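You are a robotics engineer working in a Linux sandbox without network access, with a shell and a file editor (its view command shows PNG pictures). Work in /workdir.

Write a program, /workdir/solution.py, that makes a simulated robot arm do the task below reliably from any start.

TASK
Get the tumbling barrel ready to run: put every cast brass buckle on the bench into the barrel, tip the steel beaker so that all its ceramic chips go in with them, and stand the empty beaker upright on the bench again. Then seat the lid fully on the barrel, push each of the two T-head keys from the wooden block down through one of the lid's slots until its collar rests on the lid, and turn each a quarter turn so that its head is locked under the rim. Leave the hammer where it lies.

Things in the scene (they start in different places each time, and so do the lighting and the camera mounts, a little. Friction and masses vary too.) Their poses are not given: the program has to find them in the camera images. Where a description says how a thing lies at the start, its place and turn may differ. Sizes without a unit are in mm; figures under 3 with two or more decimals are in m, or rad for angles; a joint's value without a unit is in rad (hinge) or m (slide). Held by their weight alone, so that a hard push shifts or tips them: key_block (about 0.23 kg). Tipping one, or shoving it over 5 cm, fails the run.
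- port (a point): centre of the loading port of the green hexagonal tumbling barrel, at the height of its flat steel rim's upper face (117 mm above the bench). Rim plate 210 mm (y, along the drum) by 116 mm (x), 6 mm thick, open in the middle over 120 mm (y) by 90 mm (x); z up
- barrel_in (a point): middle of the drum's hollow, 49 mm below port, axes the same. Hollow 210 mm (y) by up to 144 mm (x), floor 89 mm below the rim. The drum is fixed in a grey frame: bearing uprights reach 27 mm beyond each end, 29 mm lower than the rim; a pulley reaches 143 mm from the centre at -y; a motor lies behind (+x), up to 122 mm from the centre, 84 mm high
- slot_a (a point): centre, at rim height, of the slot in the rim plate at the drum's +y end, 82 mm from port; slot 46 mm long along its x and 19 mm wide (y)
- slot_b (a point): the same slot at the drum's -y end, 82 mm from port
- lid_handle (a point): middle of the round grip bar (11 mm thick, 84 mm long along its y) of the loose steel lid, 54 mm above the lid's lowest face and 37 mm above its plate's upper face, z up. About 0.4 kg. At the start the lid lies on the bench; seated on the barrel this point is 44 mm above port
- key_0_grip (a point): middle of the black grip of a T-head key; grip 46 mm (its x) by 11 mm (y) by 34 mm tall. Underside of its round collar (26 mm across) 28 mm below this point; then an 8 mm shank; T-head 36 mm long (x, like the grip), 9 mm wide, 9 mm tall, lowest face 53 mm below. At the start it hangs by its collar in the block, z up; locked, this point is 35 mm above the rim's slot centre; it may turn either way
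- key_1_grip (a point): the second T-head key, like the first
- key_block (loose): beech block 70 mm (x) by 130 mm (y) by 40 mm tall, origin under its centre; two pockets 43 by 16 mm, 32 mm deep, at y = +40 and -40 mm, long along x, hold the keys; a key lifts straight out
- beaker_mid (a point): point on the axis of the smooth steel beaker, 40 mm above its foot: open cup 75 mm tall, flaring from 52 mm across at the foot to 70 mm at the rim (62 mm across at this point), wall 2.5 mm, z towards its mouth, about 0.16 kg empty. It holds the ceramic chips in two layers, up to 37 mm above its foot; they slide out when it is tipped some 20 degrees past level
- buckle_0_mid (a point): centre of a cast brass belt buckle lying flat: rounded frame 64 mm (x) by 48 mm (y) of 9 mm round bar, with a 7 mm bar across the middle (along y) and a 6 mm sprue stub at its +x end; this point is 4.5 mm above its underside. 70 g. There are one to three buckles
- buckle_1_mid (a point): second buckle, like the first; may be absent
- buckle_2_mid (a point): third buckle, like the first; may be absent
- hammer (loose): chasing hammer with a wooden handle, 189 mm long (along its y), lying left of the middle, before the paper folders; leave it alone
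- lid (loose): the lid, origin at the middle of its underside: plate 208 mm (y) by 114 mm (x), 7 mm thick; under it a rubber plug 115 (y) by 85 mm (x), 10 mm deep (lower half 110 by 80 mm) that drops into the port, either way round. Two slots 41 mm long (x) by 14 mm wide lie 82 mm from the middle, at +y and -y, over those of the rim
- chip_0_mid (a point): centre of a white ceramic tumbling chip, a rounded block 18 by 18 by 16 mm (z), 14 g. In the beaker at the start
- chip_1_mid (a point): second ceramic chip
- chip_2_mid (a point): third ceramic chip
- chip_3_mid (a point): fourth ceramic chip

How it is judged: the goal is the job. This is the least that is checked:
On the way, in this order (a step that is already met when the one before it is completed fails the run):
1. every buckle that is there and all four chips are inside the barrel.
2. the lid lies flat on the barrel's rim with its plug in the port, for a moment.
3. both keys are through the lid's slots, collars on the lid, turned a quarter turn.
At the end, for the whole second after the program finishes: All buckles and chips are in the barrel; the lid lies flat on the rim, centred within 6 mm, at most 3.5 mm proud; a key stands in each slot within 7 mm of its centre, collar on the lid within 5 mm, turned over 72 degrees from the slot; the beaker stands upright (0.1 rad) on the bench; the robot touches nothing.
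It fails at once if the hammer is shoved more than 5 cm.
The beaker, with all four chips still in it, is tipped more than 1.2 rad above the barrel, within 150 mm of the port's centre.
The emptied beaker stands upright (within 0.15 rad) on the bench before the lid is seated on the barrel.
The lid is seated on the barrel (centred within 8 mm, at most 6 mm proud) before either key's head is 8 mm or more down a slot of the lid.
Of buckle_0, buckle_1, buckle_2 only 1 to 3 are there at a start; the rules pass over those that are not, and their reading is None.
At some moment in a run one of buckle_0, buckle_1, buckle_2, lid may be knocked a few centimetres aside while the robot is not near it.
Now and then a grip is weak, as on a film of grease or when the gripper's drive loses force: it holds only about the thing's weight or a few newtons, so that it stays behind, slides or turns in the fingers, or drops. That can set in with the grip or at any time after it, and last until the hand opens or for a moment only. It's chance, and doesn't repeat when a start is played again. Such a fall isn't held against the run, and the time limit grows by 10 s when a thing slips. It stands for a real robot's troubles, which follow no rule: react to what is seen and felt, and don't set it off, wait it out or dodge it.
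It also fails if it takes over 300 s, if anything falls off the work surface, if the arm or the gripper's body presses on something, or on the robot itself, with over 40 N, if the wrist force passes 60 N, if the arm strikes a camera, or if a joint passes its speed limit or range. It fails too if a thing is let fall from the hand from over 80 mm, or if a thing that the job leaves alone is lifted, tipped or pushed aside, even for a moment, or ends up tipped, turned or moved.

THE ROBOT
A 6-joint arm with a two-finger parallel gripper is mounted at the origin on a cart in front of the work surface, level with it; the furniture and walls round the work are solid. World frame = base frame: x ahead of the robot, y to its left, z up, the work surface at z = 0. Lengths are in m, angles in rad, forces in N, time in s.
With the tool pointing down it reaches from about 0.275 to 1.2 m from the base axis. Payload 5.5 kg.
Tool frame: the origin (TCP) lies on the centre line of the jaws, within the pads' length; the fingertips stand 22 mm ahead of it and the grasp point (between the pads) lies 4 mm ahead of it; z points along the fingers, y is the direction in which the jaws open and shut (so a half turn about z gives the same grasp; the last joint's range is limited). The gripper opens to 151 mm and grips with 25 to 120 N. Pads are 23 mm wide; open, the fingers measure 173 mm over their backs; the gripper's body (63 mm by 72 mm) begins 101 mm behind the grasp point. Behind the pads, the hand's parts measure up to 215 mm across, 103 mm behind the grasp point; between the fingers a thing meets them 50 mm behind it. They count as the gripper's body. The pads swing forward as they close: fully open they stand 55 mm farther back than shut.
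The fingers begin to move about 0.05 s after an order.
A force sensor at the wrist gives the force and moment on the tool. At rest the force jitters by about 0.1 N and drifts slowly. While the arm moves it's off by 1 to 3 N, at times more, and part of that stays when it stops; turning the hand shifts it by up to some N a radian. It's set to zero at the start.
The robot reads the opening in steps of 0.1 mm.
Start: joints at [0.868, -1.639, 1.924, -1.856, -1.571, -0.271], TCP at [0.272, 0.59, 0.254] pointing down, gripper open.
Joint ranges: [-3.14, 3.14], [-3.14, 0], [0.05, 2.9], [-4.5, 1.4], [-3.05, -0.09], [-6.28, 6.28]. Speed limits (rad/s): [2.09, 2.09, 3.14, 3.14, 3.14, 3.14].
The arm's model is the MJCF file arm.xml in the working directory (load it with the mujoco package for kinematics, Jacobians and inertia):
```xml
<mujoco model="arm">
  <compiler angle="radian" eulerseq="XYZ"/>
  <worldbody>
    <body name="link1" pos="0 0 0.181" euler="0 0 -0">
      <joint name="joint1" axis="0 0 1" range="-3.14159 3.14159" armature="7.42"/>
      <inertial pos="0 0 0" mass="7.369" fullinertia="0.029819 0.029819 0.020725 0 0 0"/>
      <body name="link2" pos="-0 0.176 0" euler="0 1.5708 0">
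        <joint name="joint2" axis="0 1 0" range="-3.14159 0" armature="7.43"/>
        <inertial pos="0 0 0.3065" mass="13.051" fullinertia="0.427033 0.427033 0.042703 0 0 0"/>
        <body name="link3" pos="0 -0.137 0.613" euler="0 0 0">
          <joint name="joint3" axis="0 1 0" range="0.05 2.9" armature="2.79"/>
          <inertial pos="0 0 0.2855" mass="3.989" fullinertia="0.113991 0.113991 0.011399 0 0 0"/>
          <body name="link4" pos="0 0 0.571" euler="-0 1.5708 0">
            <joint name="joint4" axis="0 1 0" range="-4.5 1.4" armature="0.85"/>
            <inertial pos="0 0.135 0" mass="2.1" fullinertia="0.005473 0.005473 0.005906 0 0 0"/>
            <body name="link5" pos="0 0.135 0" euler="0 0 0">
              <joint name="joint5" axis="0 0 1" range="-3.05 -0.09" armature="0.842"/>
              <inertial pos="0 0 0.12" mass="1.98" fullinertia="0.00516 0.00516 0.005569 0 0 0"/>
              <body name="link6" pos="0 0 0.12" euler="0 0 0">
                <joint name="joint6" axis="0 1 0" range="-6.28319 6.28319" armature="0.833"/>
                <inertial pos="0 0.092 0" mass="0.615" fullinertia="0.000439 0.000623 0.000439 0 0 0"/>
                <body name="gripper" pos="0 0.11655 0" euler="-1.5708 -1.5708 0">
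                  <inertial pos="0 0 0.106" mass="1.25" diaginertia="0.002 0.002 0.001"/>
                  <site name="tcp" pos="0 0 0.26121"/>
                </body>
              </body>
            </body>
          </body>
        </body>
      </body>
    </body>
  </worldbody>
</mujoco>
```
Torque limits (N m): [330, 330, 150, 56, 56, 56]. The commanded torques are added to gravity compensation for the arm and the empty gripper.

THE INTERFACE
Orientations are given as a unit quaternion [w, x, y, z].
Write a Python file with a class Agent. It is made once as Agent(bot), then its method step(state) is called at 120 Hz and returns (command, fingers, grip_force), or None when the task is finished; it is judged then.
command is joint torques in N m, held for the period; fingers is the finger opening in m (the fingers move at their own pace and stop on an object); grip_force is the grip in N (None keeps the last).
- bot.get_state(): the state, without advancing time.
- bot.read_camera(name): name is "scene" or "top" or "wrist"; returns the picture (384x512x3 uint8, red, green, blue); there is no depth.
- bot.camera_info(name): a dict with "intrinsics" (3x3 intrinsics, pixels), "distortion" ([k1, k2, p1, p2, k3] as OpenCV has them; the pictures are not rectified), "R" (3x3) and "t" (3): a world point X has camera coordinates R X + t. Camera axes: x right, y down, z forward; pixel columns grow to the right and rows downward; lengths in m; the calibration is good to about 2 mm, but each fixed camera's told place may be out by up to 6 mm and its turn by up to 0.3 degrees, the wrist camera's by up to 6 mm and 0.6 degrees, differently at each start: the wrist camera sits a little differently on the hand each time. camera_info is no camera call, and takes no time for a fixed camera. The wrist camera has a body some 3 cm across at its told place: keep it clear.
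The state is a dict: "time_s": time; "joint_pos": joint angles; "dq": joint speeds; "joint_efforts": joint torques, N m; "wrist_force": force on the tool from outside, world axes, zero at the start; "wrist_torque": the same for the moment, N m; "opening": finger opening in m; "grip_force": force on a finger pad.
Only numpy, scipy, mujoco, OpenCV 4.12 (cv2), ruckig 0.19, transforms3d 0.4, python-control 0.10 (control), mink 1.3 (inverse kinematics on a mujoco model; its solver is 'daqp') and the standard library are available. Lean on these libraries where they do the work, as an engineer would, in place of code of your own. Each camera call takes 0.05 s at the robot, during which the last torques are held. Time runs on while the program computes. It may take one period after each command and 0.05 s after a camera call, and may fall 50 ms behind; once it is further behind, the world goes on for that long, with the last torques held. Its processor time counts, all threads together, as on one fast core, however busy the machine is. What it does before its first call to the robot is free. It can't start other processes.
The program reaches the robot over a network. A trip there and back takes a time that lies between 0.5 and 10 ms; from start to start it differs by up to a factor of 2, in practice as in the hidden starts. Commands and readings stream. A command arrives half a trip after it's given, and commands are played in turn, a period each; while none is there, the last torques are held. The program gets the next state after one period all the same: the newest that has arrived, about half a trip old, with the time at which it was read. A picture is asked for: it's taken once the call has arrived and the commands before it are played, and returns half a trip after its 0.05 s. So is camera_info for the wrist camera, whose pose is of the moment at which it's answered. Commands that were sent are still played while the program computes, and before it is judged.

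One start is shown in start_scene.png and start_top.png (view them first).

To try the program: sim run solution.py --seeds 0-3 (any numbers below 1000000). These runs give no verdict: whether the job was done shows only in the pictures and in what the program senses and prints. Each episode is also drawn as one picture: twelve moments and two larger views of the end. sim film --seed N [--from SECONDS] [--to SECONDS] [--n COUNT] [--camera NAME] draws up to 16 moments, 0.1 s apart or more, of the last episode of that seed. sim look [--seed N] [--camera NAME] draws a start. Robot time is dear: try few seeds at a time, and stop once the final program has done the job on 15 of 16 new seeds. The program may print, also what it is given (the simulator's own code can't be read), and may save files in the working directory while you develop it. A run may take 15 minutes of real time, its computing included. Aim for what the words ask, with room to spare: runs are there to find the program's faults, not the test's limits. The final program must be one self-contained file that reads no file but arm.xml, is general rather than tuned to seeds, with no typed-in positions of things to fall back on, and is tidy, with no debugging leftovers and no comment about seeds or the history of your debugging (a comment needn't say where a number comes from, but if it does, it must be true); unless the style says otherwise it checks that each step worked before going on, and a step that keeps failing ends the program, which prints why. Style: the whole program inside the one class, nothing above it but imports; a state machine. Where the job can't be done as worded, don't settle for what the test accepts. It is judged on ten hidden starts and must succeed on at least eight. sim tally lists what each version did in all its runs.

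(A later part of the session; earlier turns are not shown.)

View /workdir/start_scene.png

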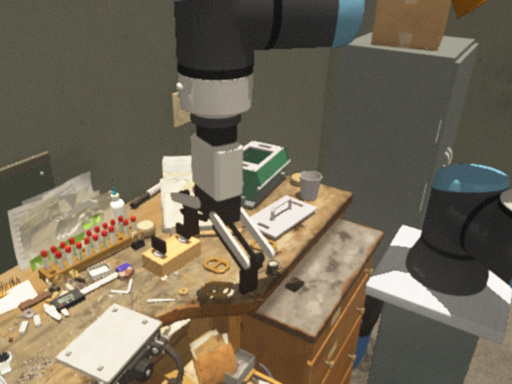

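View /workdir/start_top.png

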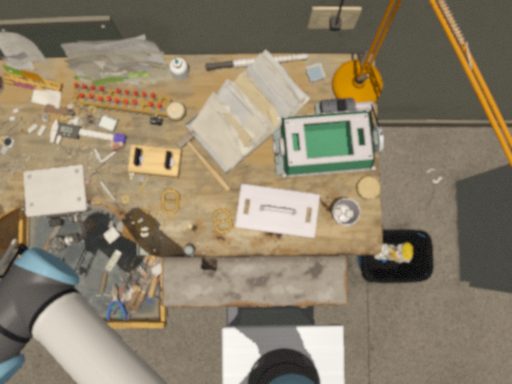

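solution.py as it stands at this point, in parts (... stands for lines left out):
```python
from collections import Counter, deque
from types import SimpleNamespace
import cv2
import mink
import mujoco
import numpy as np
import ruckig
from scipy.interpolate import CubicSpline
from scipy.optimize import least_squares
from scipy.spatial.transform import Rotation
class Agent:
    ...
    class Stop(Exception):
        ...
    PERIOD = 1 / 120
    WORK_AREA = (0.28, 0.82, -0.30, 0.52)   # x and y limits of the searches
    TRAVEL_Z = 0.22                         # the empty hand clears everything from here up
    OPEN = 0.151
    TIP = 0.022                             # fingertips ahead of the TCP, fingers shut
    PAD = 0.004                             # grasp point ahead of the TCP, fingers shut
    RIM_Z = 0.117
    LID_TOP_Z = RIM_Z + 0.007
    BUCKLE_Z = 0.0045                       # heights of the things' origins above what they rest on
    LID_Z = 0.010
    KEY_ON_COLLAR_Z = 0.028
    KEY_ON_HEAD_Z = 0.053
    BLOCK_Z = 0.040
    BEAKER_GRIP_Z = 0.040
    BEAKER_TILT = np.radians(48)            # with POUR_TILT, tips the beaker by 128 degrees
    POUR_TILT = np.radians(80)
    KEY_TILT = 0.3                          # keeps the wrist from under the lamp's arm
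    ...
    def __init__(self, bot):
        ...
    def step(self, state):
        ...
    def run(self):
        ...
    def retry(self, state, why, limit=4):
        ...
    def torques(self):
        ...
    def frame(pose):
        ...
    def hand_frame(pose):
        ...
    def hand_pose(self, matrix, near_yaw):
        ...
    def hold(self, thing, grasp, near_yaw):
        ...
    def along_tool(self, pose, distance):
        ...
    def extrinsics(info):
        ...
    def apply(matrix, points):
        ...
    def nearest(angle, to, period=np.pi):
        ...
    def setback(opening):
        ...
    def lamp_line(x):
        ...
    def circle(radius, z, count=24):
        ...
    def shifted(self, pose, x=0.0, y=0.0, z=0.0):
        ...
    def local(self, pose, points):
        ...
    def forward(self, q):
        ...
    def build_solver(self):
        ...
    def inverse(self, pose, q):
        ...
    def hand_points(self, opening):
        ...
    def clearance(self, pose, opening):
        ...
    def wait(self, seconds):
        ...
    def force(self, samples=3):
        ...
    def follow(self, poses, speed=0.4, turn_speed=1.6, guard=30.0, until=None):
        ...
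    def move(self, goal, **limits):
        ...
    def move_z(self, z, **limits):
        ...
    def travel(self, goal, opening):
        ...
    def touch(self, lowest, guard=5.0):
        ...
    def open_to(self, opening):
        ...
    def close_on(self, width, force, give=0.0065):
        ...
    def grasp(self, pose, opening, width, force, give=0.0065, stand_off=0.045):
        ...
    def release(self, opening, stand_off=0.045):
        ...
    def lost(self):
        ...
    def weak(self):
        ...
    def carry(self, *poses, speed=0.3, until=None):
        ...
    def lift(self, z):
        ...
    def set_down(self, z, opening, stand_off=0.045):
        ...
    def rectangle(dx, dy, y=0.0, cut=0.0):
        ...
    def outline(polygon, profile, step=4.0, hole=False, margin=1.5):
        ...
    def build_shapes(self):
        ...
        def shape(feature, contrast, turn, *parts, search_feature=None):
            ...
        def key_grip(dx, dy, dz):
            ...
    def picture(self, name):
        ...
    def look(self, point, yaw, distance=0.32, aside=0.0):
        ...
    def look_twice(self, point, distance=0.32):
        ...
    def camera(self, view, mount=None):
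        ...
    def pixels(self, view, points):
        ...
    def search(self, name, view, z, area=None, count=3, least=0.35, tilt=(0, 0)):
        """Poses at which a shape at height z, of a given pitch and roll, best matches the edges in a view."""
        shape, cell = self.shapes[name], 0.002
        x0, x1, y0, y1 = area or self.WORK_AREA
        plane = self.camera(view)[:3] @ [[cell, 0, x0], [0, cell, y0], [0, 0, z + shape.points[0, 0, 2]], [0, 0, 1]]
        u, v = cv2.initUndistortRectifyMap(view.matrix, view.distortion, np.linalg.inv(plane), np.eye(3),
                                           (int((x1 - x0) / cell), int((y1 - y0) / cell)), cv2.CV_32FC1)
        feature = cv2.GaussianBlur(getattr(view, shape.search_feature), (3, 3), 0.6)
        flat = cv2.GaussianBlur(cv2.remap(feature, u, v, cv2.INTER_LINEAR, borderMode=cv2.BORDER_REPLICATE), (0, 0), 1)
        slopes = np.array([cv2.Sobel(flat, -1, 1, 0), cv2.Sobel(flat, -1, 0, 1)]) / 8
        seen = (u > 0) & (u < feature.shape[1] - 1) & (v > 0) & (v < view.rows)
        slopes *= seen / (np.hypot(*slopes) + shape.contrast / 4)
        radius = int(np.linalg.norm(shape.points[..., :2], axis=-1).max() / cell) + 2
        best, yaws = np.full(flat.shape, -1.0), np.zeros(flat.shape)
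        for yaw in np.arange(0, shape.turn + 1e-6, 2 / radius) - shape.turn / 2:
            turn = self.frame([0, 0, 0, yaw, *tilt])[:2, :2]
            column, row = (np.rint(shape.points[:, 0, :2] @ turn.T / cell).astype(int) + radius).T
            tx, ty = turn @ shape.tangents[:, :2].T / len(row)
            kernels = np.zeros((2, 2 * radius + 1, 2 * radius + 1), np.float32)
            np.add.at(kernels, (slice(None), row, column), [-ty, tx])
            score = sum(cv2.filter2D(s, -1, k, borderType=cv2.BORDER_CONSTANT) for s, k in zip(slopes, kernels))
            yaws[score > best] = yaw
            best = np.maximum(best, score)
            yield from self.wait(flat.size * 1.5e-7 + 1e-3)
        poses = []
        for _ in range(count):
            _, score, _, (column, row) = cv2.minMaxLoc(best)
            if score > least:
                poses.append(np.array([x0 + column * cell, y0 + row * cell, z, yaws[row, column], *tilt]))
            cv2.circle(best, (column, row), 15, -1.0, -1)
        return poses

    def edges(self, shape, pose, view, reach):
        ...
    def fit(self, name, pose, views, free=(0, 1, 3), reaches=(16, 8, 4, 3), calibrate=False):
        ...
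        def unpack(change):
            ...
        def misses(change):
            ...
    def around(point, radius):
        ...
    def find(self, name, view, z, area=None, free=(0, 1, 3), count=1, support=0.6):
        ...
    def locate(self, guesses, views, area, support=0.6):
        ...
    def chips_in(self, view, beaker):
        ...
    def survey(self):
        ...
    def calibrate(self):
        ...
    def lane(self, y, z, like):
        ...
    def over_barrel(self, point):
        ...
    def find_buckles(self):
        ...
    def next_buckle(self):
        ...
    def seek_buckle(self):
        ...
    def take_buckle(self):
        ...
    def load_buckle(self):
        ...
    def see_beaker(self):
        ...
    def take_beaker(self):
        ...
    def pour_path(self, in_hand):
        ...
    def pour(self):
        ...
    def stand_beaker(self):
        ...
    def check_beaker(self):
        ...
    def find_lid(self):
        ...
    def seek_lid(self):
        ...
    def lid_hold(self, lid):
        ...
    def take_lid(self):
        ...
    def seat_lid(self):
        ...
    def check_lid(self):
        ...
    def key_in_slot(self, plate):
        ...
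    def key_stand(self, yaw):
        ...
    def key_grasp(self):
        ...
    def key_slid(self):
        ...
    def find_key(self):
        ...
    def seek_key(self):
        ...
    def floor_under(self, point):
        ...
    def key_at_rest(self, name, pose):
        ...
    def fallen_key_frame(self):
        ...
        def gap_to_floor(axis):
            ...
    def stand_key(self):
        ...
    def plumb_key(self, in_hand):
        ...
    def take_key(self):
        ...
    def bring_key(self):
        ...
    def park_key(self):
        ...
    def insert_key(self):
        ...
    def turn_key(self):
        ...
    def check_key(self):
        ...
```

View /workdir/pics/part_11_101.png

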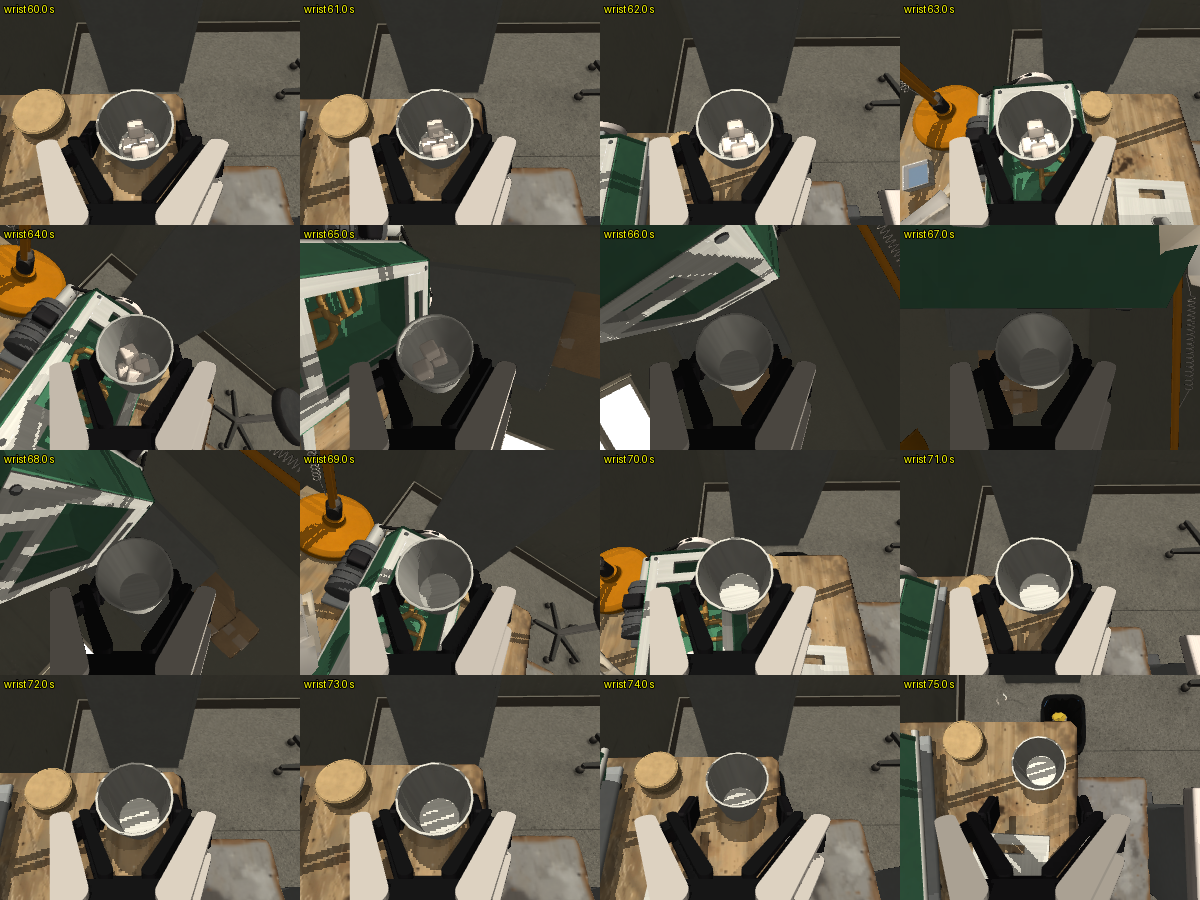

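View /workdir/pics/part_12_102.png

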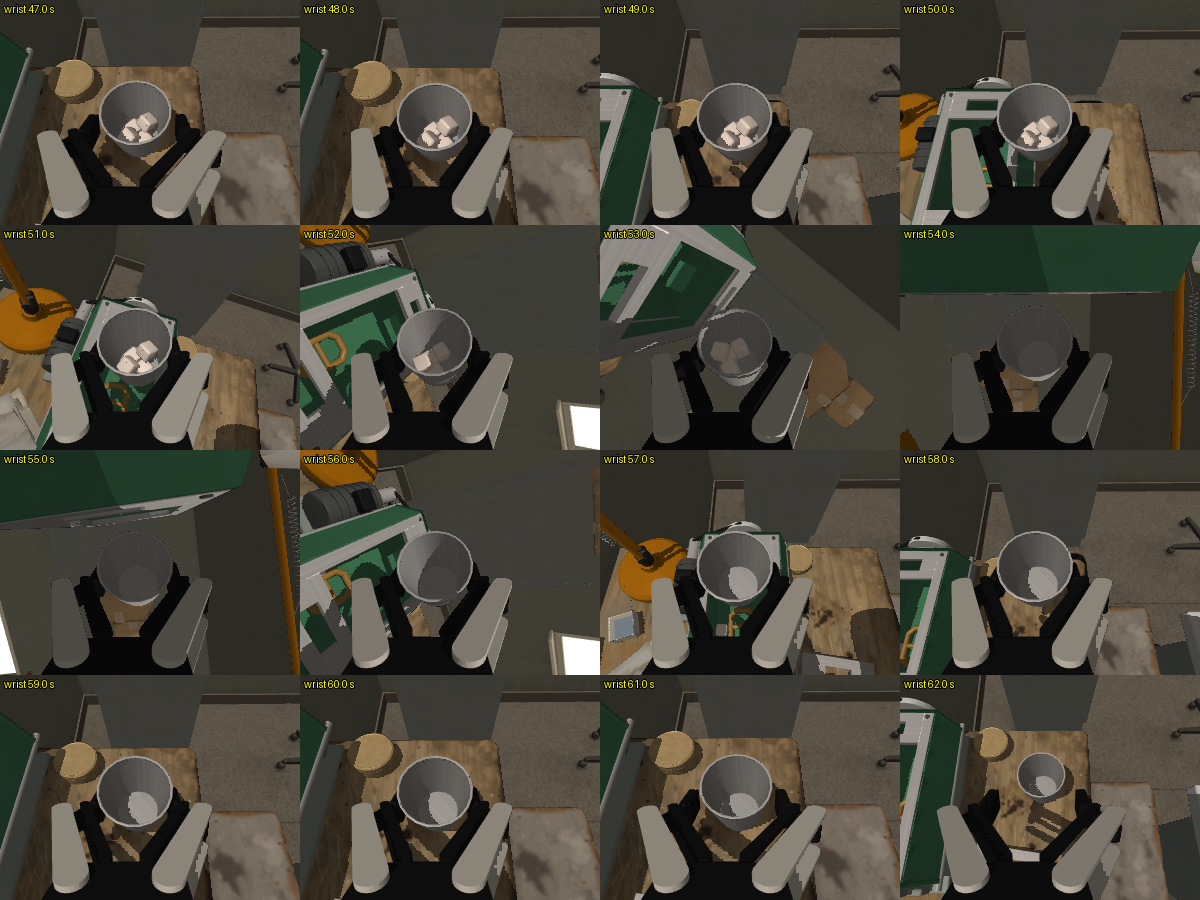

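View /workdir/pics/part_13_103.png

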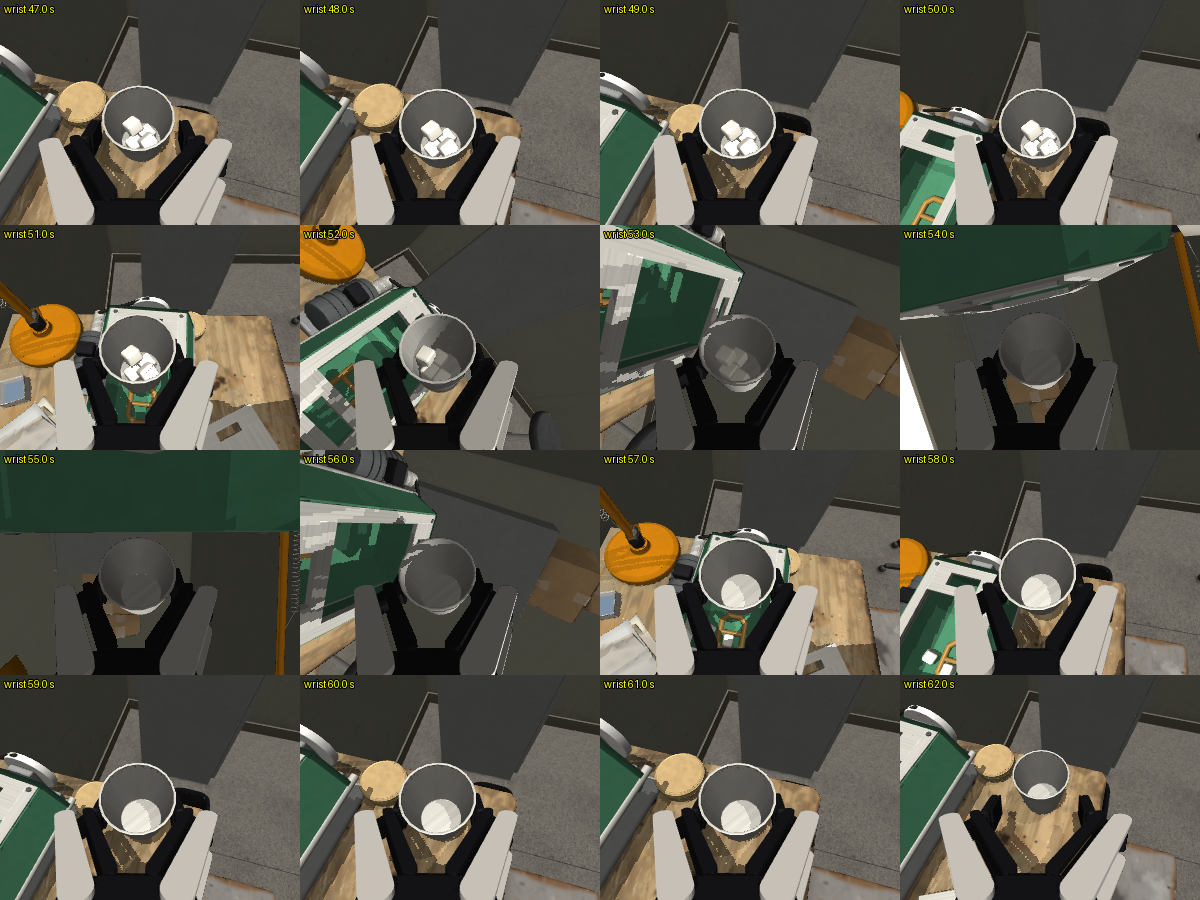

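```bash
cd /workdir && sim film --seed 101 --from 65.3 --to 66.1 --n 9 --camera wrist; sim film --seed 102 --from 53.0 --to 53.8 --n 9 --camera wrist;  sim film --seed 103 --from 53.3 --to 54.1 --n 9 --camera wrist; sim film --seed 101 --from 0 --to 132 --n 2 --camera top; sim film --seed 102 --from 0 --to 119 --n 2 --camera top; sim film --seed 103 --from 0 --to 96 --n 2 --camera top; python3 -c "
import cv2,glob
for f in sorted(glob.glob('pics/part_1[4-9]*')): print(f,cv2.imread(f).shape)"
```

```text
picture: /workdir/pics/part_14_101.png
picture: /workdir/pics/part_15_102.png
picture: /workdir/pics/part_16_103.png
picture: /workdir/pics/part_17_101.png
picture: /workdir/pics/part_18_102.png
picture: /workdir/pics/part_19_103.png
pics/part_14_101.png (900, 1200, 3)
pics/part_15_102.png (900, 1200, 3)
pics/part_16_103.png (900, 1200, 3)
pics/part_17_101.png (450, 1200, 3)
pics/part_18_102.png (450, 1200, 3)
pics/part_19_103.png (450, 1200, 3)
```

```bash
cd /workdir && python3 -c "
import cv2,glob,numpy as np
rows=[]
for f in sorted(glob.glob('pics/part_1[4-6]*')):
    im=cv2.imread(f); t=[im[r*300+60:r*300+260,c*400+90:c*400+290] for r in range(3) for c in range(3)]
    rows.append(np.hstack(t[1:8]))
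m=np.vstack(rows); m=(255*(m/255.)**0.55).astype('uint8'); cv2.imwrite('/tmp/a.png',m)
rows=[]
for f in sorted(glob.glob('pics/part_1[7-9]*')):
    im=cv2.imread(f); a=im[130:270,140:340]; b=im[130:270,740:940]
    rows.append(cv2.resize(np.hstack([a,b,cv2.absdiff(a,b)]),None,fx=2.2,fy=2.2))
cv2.imwrite('/tmp/b.png',np.vstack(rows))"
```

View /tmp/a.png

View /tmp/b.png

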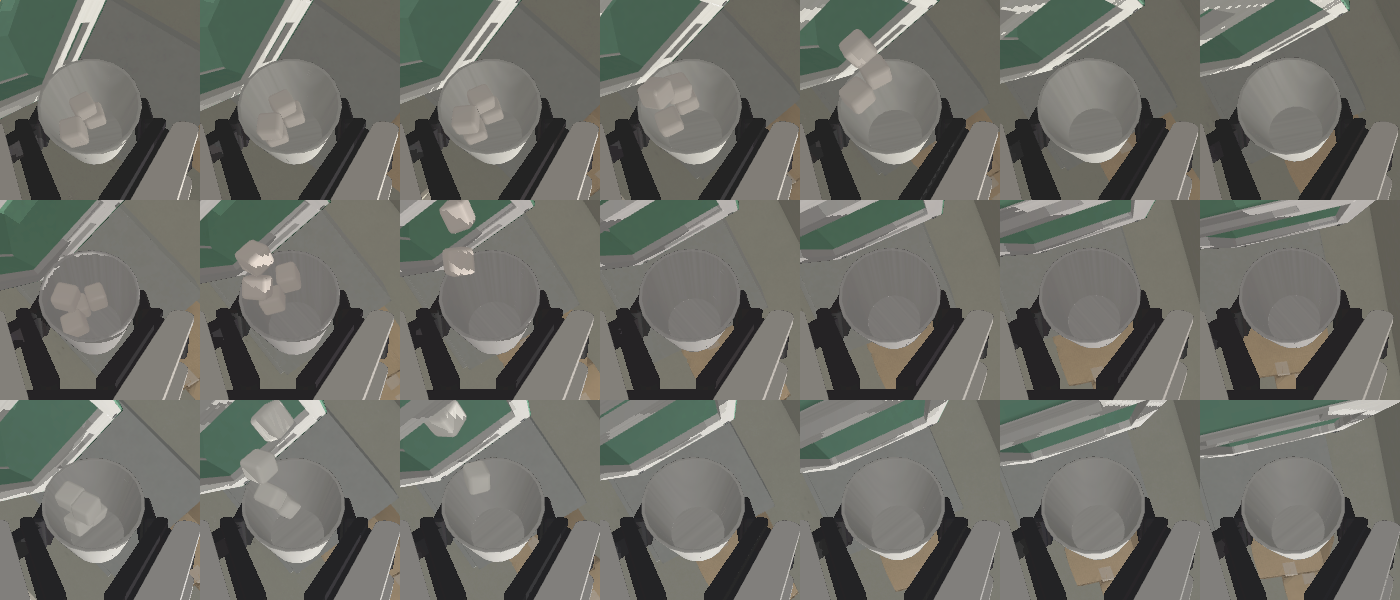

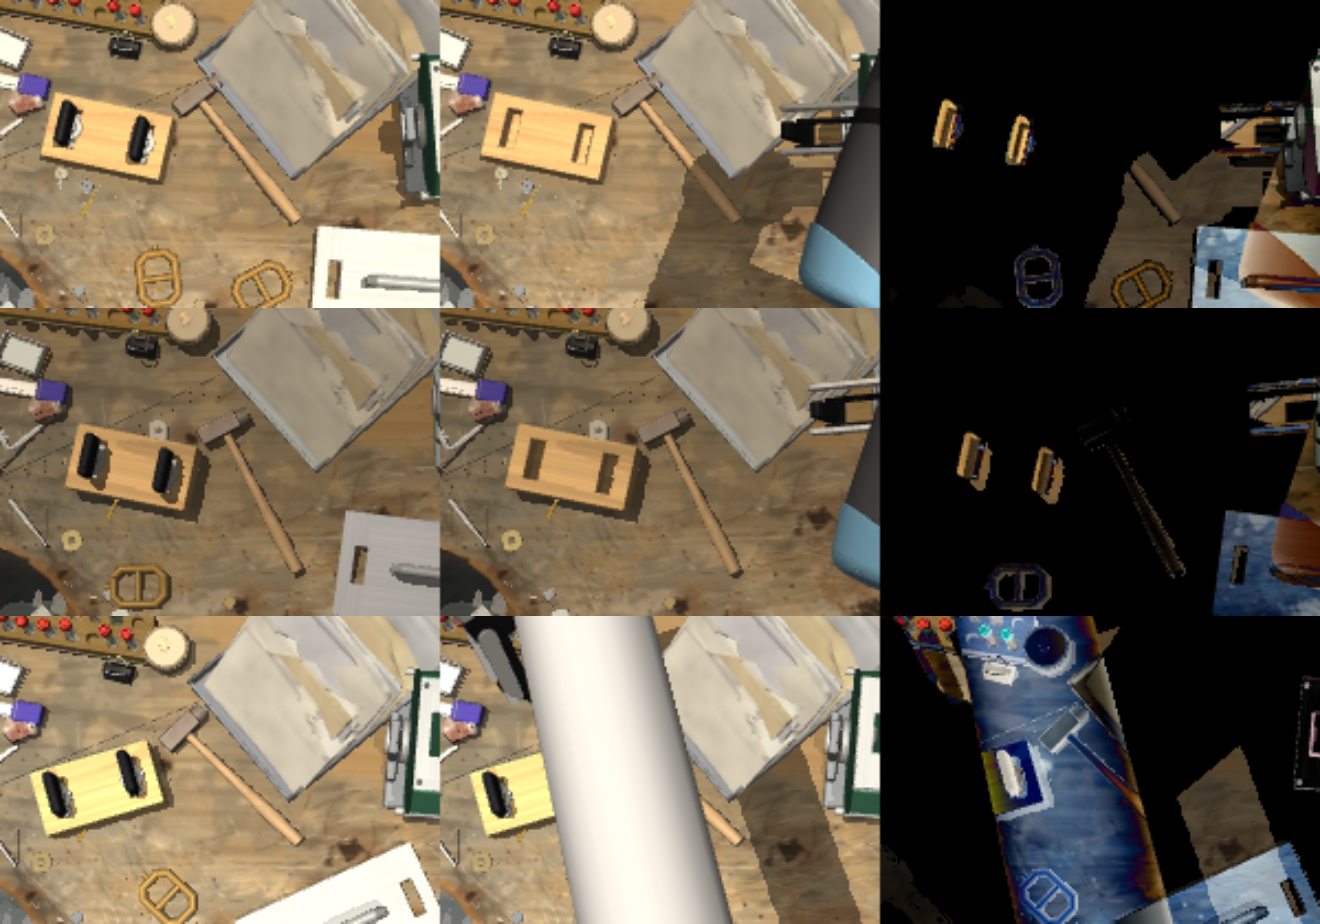

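```bash
cd /workdir && a=$(sim film --seed 101 --from 29.2 --to 30.7 --n 16 --camera wrist | awk '{print $2}'); cp $a /tmp/a.png; b=$(sim film --seed 102 --from 0 --to 75 --n 16 --camera top| awk '{print $2}'); python3 -c "
import cv2,numpy as np
im=cv2.imread('$b'); t=[im[r*225+70:r*225+160,c*300+90:c*300+200] for r in range(4) for c in range(4)]
t=[cv2.resize(np.vstack([cv2.absdiff(x,t[0])[:0],x]),None,fx=3,fy=3) for x in t]
cv2.imwrite('/tmp/b.png',np.vstack([np.hstack(t[i:i+4]) for i in (0,4,8,12)]))
t=[im[r*225+112:r*225+128,c*300+128:c*300+140].astype(float) for r in range(4) for c in range(4)]
print([round(abs(x-t[0]).mean(),1) for x in t])"
```

View /tmp/a.png

View /tmp/b.png

```text
[np.float64(0.0), np.float64(0.0), np.float64(0.0), np.float64(11.2), np.float64(11.2), np.float64(12.5), np.float64(11.2), np.float64(43.6), np.float64(11.2), np.float64(56.7), np.float64(44.4), np.float64(49.8), np.float64(29.2), np.float64(11.2), np.float64(11.2), np.float64(7.1)]
```

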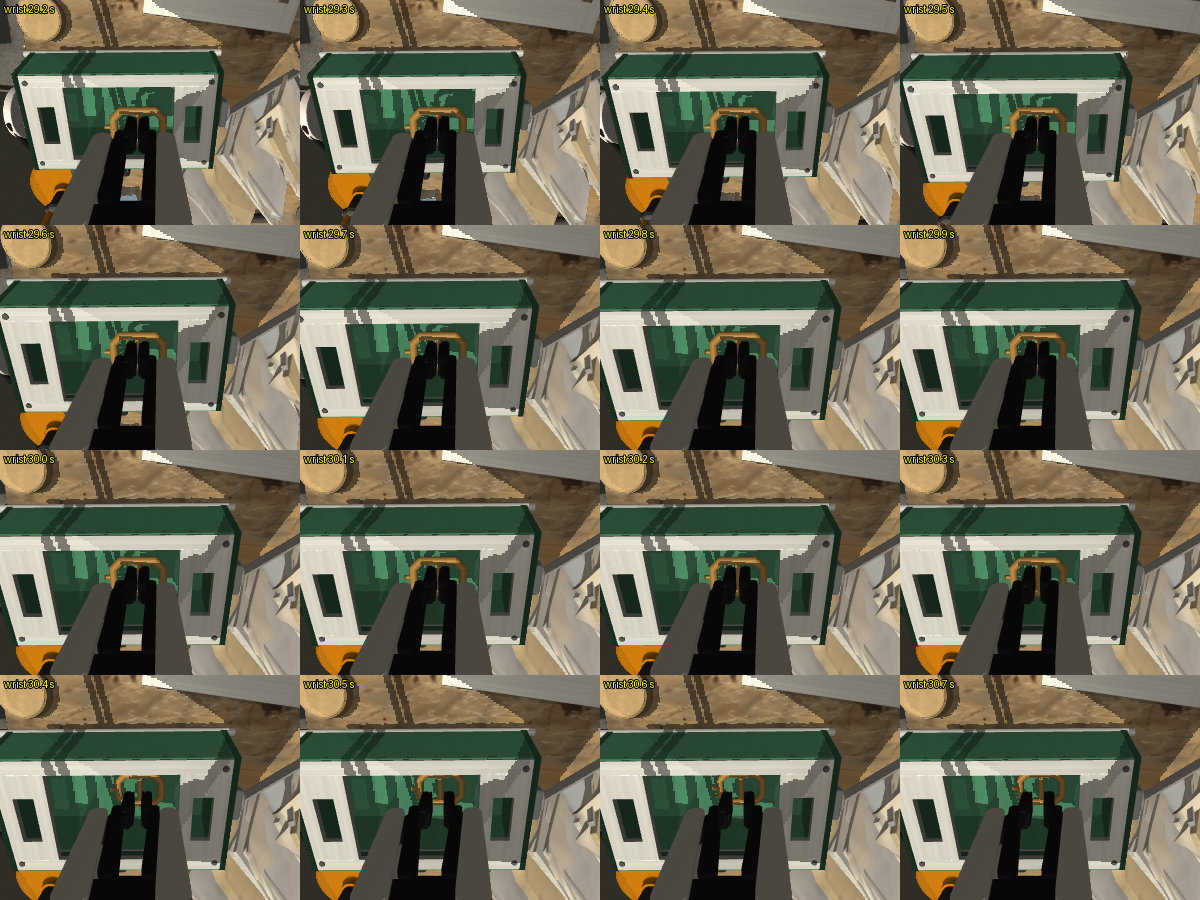

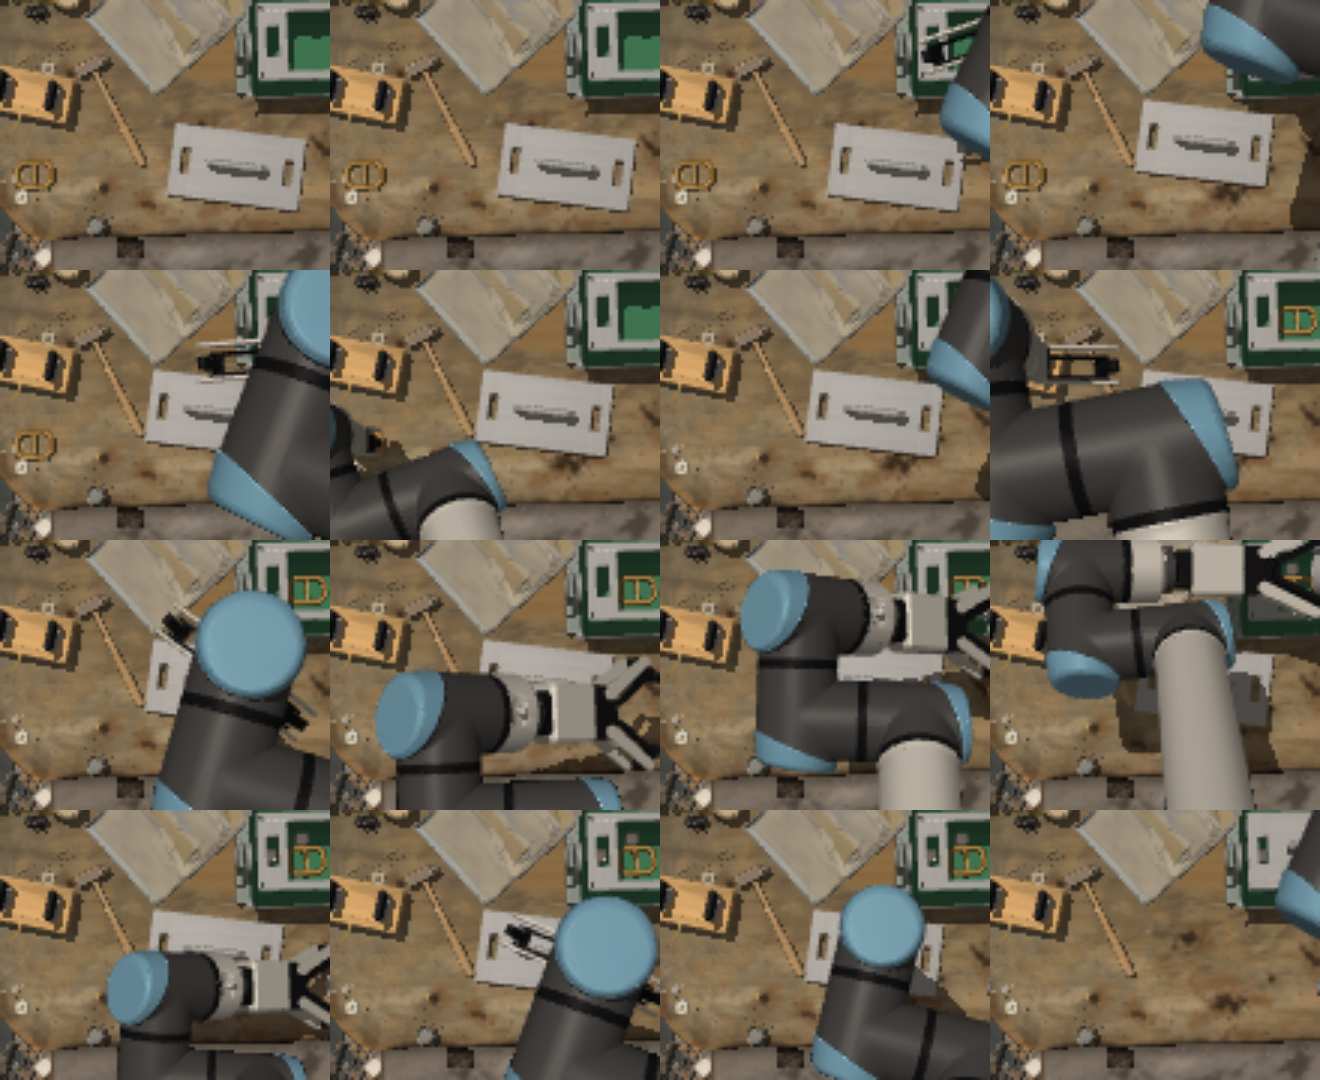

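```bash
cd /workdir && cat > /tmp/t.py <<'E'
import glob,pickle,numpy as np,cv2
np.set_printoptions(precision=4,suppress=True,linewidth=160)
for f in sorted(glob.glob('data/r_*.pkl')):
    D=pickle.load(open(f,'rb'));L=D['log']
    t=[t for t,n in D['ev'] if n=='pour']
    if not t: continue
    t=t[0]; m=L[(L[:,0]>t-1.2)&(L[:,0]<t)]
    first=m[m[:,2]>1.5]
    if len(first): print(f[7:-4],'first %.4f'%first[0,1],'10N %.4f'%m[m[:,2]>10][0,1],'25N %.4f'%(m[m[:,2]>25][0,1] if (m[:,2]>25).any() else 0),'held %.4f %.0fN'%(m[-1,1],m[-1,2]),'then',[round(float(L[np.searchsorted(L[:,0],t+d),1]),4) for d in (2,4,6,8)])
E
python3 /tmp/t.py; a=$(sim film --seed 102 --from 57.0 --to 57.1 --n 2 --camera wrist | awk '{print $2}');b=$(sim film --seed 101 --from 69.5 --to 69.6 --n 2 --camera wrist | awk '{print $2}');c=$(sim film --seed 103 --from 57.0 --to 57.1 --n 2 --camera wrist | awk '{print $2}'); python3 -c "
import cv2,numpy as np
m=np.hstack([cv2.resize(cv2.imread(f)[140:350,150:390],None,fx=2,fy=2) for f in ('$b','$a','$c')]);cv2.imwrite('/tmp/a.png',(255*(m/255.)**0.6).astype('uint8'))"
```

View /tmp/a.png

```text
083716_8328 first 0.0684 10N 0.0673 25N 0.0666 held 0.0664 48N then [0.0664, 0.0664, 0.0664, 0.0659]
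084150_8329 first 0.0686 10N 0.0678 25N 0.0671 held 0.0658 74N then [0.0658, 0.0658, 0.0658, 0.065]
084528_8328 first 0.0673 10N 0.0666 25N 0.0659 held 0.0647 74N then [0.0647, 0.0647, 0.0647, 0.0644]
084528_8330 first 0.0684 10N 0.0676 25N 0.0669 held 0.0655 74N then [0.0655, 0.0655, 0.0655, 0.0649]
084528_8332 first 0.0678 10N 0.0670 25N 0.0664 held 0.0652 73N then [0.0652, 0.0652, 0.0652, 0.0649]
091855_8330 first 0.0684 10N 0.0676 25N 0.0669 held 0.0658 63N then [0.0658, 0.0658, 0.0658, 0.084]
092603_0678 first 0.0684 10N 0.0676 25N 0.0669 held 0.0658 63N then [0.0658, 0.0658, 0.0658, 0.0696]
093201_8683 first 0.0678 10N 0.0670 25N 0.0664 held 0.0654 63N then [0.0654, 0.0654, 0.0654, 0.0677]
```

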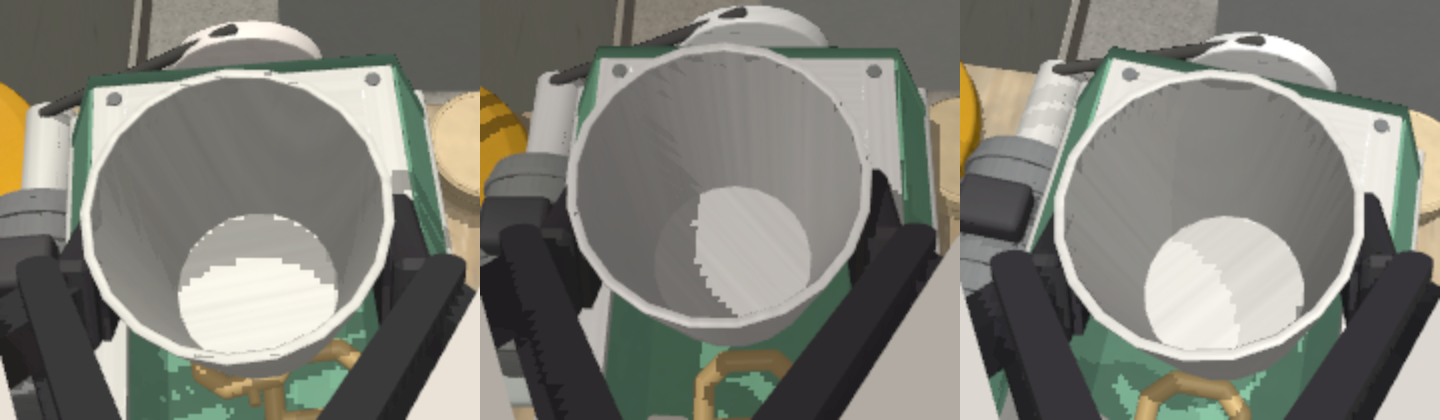

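```bash
cd /workdir && cat > dev/sv.py <<'E'
exec(open('dev/off.py').read())
A,V,D=load('093201_8683'); top=V[0]
def mk(f):
    im=cv2.imread(f)[...,::-1].copy()
    v=SimpleNamespace(image=im,hand=None,told=top.told,matrix=top.matrix,distortion=top.distortion,rows=384)
    l=np.log(im.astype(np.float32)+8);h,lo=l.max(2),l.min(2);v.grey=lo-h;v.vivid=h-lo;v.dark=-h;v.pale=lo;v.black=np.maximum(lo-2*h,-4.8);v.l=l
    return v
T={int(f[5:8]):mk(f) for f in sorted(glob.glob('tops/*.png'))}
import solution,inspect,textwrap
src=textwrap.dedent(inspect.getsource(Agent.search)).replace('yaws[row, column], *tilt]','yaws[row, column], score]').replace('(column, row), 15','(column, row), 30')
ns=dict(np=np,cv2=cv2);exec(src,ns)
def S(name,v,z,**k): return run(ns['search'](A,name,v,z,least=-1,count=2,**k))
E
cat > /tmp/t.py <<'E'
exec(open('dev/sv.py').read())
print(D['mount'])
for s,v in T.items():
    o=''
    for name,z in (('barrel',.117),('lid',.01),('beaker',0),('key_pair',.068)):
        p=S(name,v,z); o+=' | %5.2f %5.2f %5.2f  %.2f %.2f'%(*p[0][[0,1,3,4]],p[1][4])
    print(s,o)
E
python3 /tmp/t.py
```

```text
[[ 0.0036 -0.9335 -0.3585  0.0993]
 [ 1.      0.0048 -0.0024  0.0155]
 [ 0.004  -0.3585  0.9335 -0.1991]
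 [ 0.      0.      0.      1.    ]]
100  |  0.61 -0.12 -0.10  0.32 0.22 |  0.43  0.02 -0.47  0.57 0.24 |  0.39 -0.19  0.00  0.61 0.40 |  0.59  0.35  0.13  0.51 0.27
101  |  0.60 -0.11  0.04  0.50 0.22 |  0.44  0.02 -0.10  0.61 0.29 |  0.37 -0.18  0.00  0.65 0.40 |  0.60  0.34 -0.24  0.62 0.36
102  |  0.63 -0.15  0.00  0.49 0.25 |  0.45 -0.01 -0.17  0.57 0.27 |  0.43 -0.18  0.00  0.63 0.38 |  0.58  0.31 -0.24  0.53 0.30
103  |  0.59 -0.09 -0.10  0.52 0.23 |  0.41  0.09  0.40  0.58 0.30 |  0.41 -0.20  0.00  0.63 0.39 |  0.56  0.35  0.28  0.61 0.32
104  |  0.62 -0.15  0.04  0.52 0.30 |  0.44 -0.01 -0.50  0.54 0.31 |  0.43 -0.20  0.00  0.61 0.40 |  0.60  0.32  0.13  0.61 0.33
105  |  0.62 -0.13 -0.06  0.51 0.25 |  0.45 -0.08 -0.00  0.61 0.30 |  0.40 -0.24  0.00  0.55 0.40 |  0.55  0.29  0.06  0.60 0.34
106  |  0.59 -0.10 -0.13  0.56 0.29 |  0.42  0.02 -0.14  0.59 0.31 |  0.42 -0.15  0.00  0.66 0.40 |  0.54  0.36 -0.16  0.63 0.38
107  |  0.61 -0.12 -0.10  0.53 0.29 |  0.42  0.00  0.36  0.55 0.32 |  0.38 -0.21  0.00  0.67 0.42 |  0.57  0.35  0.28  0.62 0.32
108  |  0.60 -0.15 -0.13  0.52 0.30 |  0.44  0.01 -0.04  0.57 0.32 |  0.38 -0.21  0.00  0.64 0.41 |  0.61  0.32 -0.16  0.62 0.34
109  |  0.60 -0.14 -0.10  0.54 0.32 |  0.40 -0.07  1.36  0.44 0.33 |  0.37 -0.20  0.00  0.65 0.43 |  0.50  0.22 -0.53  0.60 0.31
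110  |  0.60 -0.12 -0.03  0.54 0.25 |  0.41  0.07  0.96  0.58 0.30 |  0.36 -0.21  0.00  0.65 0.42 |  0.59  0.34 -0.24  0.62 0.34
111  |  0.61 -0.13 -0.10  0.46 0.31 |  0.43  0.01 -0.07  0.59 0.30 |  0.41 -0.18  0.00  0.65 0.39 |  0.58  0.32 -0.02  0.64 0.37
112  |  0.61 -0.16 -0.03  0.48 0.23 |  0.41 -0.03 -0.74  0.60 0.31 |  0.41 -0.23  0.00  0.63 0.43 |  0.54  0.30 -0.24  0.61 0.31
113  |  0.61 -0.11  0.04  0.52 0.22 |  0.45  0.01 -0.00  0.59 0.28 |  0.44 -0.17  0.00  0.64 0.39 |  0.62  0.33 -0.16  0.58 0.32
114  |  0.61 -0.12  0.00  0.50 0.32 |  0.43 -0.03 -0.20  0.62 0.30 |  0.40 -0.20  0.00  0.66 0.42 |  0.57  0.31 -0.16  0.61 0.35
115  |  0.60 -0.12 -0.10  0.54 0.22 |  0.43  0.02 -0.67  0.58 0.33 |  0.38 -0.20  0.00  0.66 0.40 |  0.57  0.31 -0.16  0.61 0.35
116  |  0.59 -0.08  0.04  0.45 0.30 |  0.42  0.04 -0.00  0.58 0.25 |  0.36 -0.19  0.00  0.62 0.39 |  0.57  0.38  0.13  0.56 0.28
117  |  0.61 -0.14 -0.10  0.58 0.23 |  0.43  0.03  0.40  0.56 0.32 |  0.40 -0.19  0.00  0.65 0.41 |  0.58  0.33 -0.46  0.60 0.31
118  |  0.59 -0.12 -0.13  0.52 0.22 |  0.43  0.04 -0.54  0.61 0.30 |  0.36 -0.19  0.00  0.68 0.41 |  0.58  0.35  0.28  0.61 0.35
119  |  0.62 -0.11 -0.10  0.50 0.29 |  0.47 -0.03 -0.20  0.55 0.30 |  0.39 -0.19  0.00  0.64 0.43 |  0.57  0.32 -0.24  0.57 0.33
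120  |  0.61 -0.09  0.00  0.51 0.28 |  0.43  0.03 -0.00  0.57 0.32 |  0.44 -0.16  0.00  0.65 0.40 |  0.56  0.36  0.28  0.60 0.36
121  |  0.61 -0.10  0.04  0.47 0.21 |  0.46  0.02 -0.00  0.59 0.29 |  0.43 -0.15  0.00  0.63 0.39 |  0.60  0.35 -0.09  0.53 0.30
122  |  0.62 -0.12  0.00  0.41 0.27 |  0.45 -0.01 -0.14  0.57 0.27 |  0.41 -0.18  0.00  0.62 0.38 |  0.57  0.36 -0.09  0.55 0.31
123  |  0.61 -0.13  0.04  0.52 0.26 |  0.46  0.01  0.03  0.57 0.29 |  0.44 -0.16  0.00  0.64 0.41 |  0.62  0.32 -0.16  0.62 0.34
124  |  0.60 -0.12  0.07  0.46 0.27 |  0.40 -0.01 -0.20  0.59 0.30 |  0.43 -0.18  0.00  0.63 0.40 |  0.53  0.29 -0.46  0.60 0.36
125  |  0.62 -0.15  0.00  0.42 0.28 |  0.46  0.01 -0.14  0.61 0.28 |  0.38 -0.24  0.00  0.56 0.41 |  0.62  0.32  0.06  0.53 0.31
126  |  0.62 -0.09  0.00  0.46 0.31 |  0.45  0.02 -0.07  0.58 0.32 |  0.40 -0.17  0.00  0.64 0.41 |  0.62  0.34 -0.16  0.62 0.35
127  |  0.63 -0.12 -0.10  0.50 0.29 |  0.45 -0.00  0.23  0.55 0.29 |  0.45 -0.19  0.00  0.63 0.39 |  0.60  0.32  0.06  0.61 0.31
128  |  0.64 -0.10 -0.10  0.50 0.25 |  0.44  0.09  1.10  0.55 0.32 |  0.41 -0.20  0.00  0.63 0.40 |  0.60  0.35 -0.09  0.64 0.34
129  |  0.60 -0.11  0.00  0.47 0.30 |  0.41  0.06 -0.00  0.59 0.31 |  0.37 -0.21  0.00  0.64 0.44 |  0.59  0.35 -0.02  0.62 0.40
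130  |  0.63 -0.10 -0.03  0.53 0.27 |  0.45  0.06  0.03  0.56 0.32 |  0.45 -0.18  0.00  0.63 0.40 |  0.58  0.32 -0.46  0.59 0.36
131  |  0.62 -0.14  0.04  0.47 0.24 |  0.46  0.01  0.03  0.62 0.31 |  0.47 -0.16  0.00  0.68 0.42 |  0.62  0.32 -0.16  0.64 0.37
132  |  0.62 -0.09 -0.03  0.50 0.25 |  0.45  0.05 -0.10  0.61 0.32 |  0.38 -0.20  0.00  0.60 0.41 |  0.63  0.36  0.13  0.61 0.33
133  |  0.60 -0.12 -0.06  0.44 0.23 |  0.44  0.03 -0.00  0.56 0.31 |  0.42 -0.20  0.00  0.64 0.39 |  0.59  0.33  0.06  0.52 0.30
134  |  0.60 -0.13  0.04  0.47 0.30 |  0.41 -0.01 -0.07  0.58 0.30 |  0.44 -0.18  0.00  0.64 0.40 |  0.57  0.31 -0.46  0.62 0.32
135  |  0.62 -0.11 -0.13  0.40 0.20 |  0.44 -0.01  0.06  0.61 0.29 |  0.40 -0.22  0.00  0.59 0.38 |  0.62  0.32  0.06  0.51 0.33
136  |  0.62 -0.11  0.04  0.54 0.21 |  0.43 -0.02 -0.44  0.60 0.30 |  0.40 -0.19  0.00  0.64 0.41 |  0.58  0.33 -0.02  0.61 0.34
137  |  0.62 -0.12 -0.03  0.50 0.33 |  0.44 -0.00 -0.37  0.59 0.32 |  0.41 -0.22  0.00  0.65 0.43 |  0.61  0.34 -0.02  0.61 0.34
138  |  0.60 -0.10 -0.03  0.46 0.23 |  0.42  0.10 -0.07  0.58 0.29 |  0.43 -0.10  0.00  0.62 0.36 |  0.56  0.36  0.21  0.54 0.30
139  |  0.57 -0.14 -0.13  0.52 0.24 |  0.42 -0.00 -0.00  0.60 0.28 |  0.38 -0.18  0.00  0.65 0.40 |  0.58  0.31  0.13  0.55 0.31
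```

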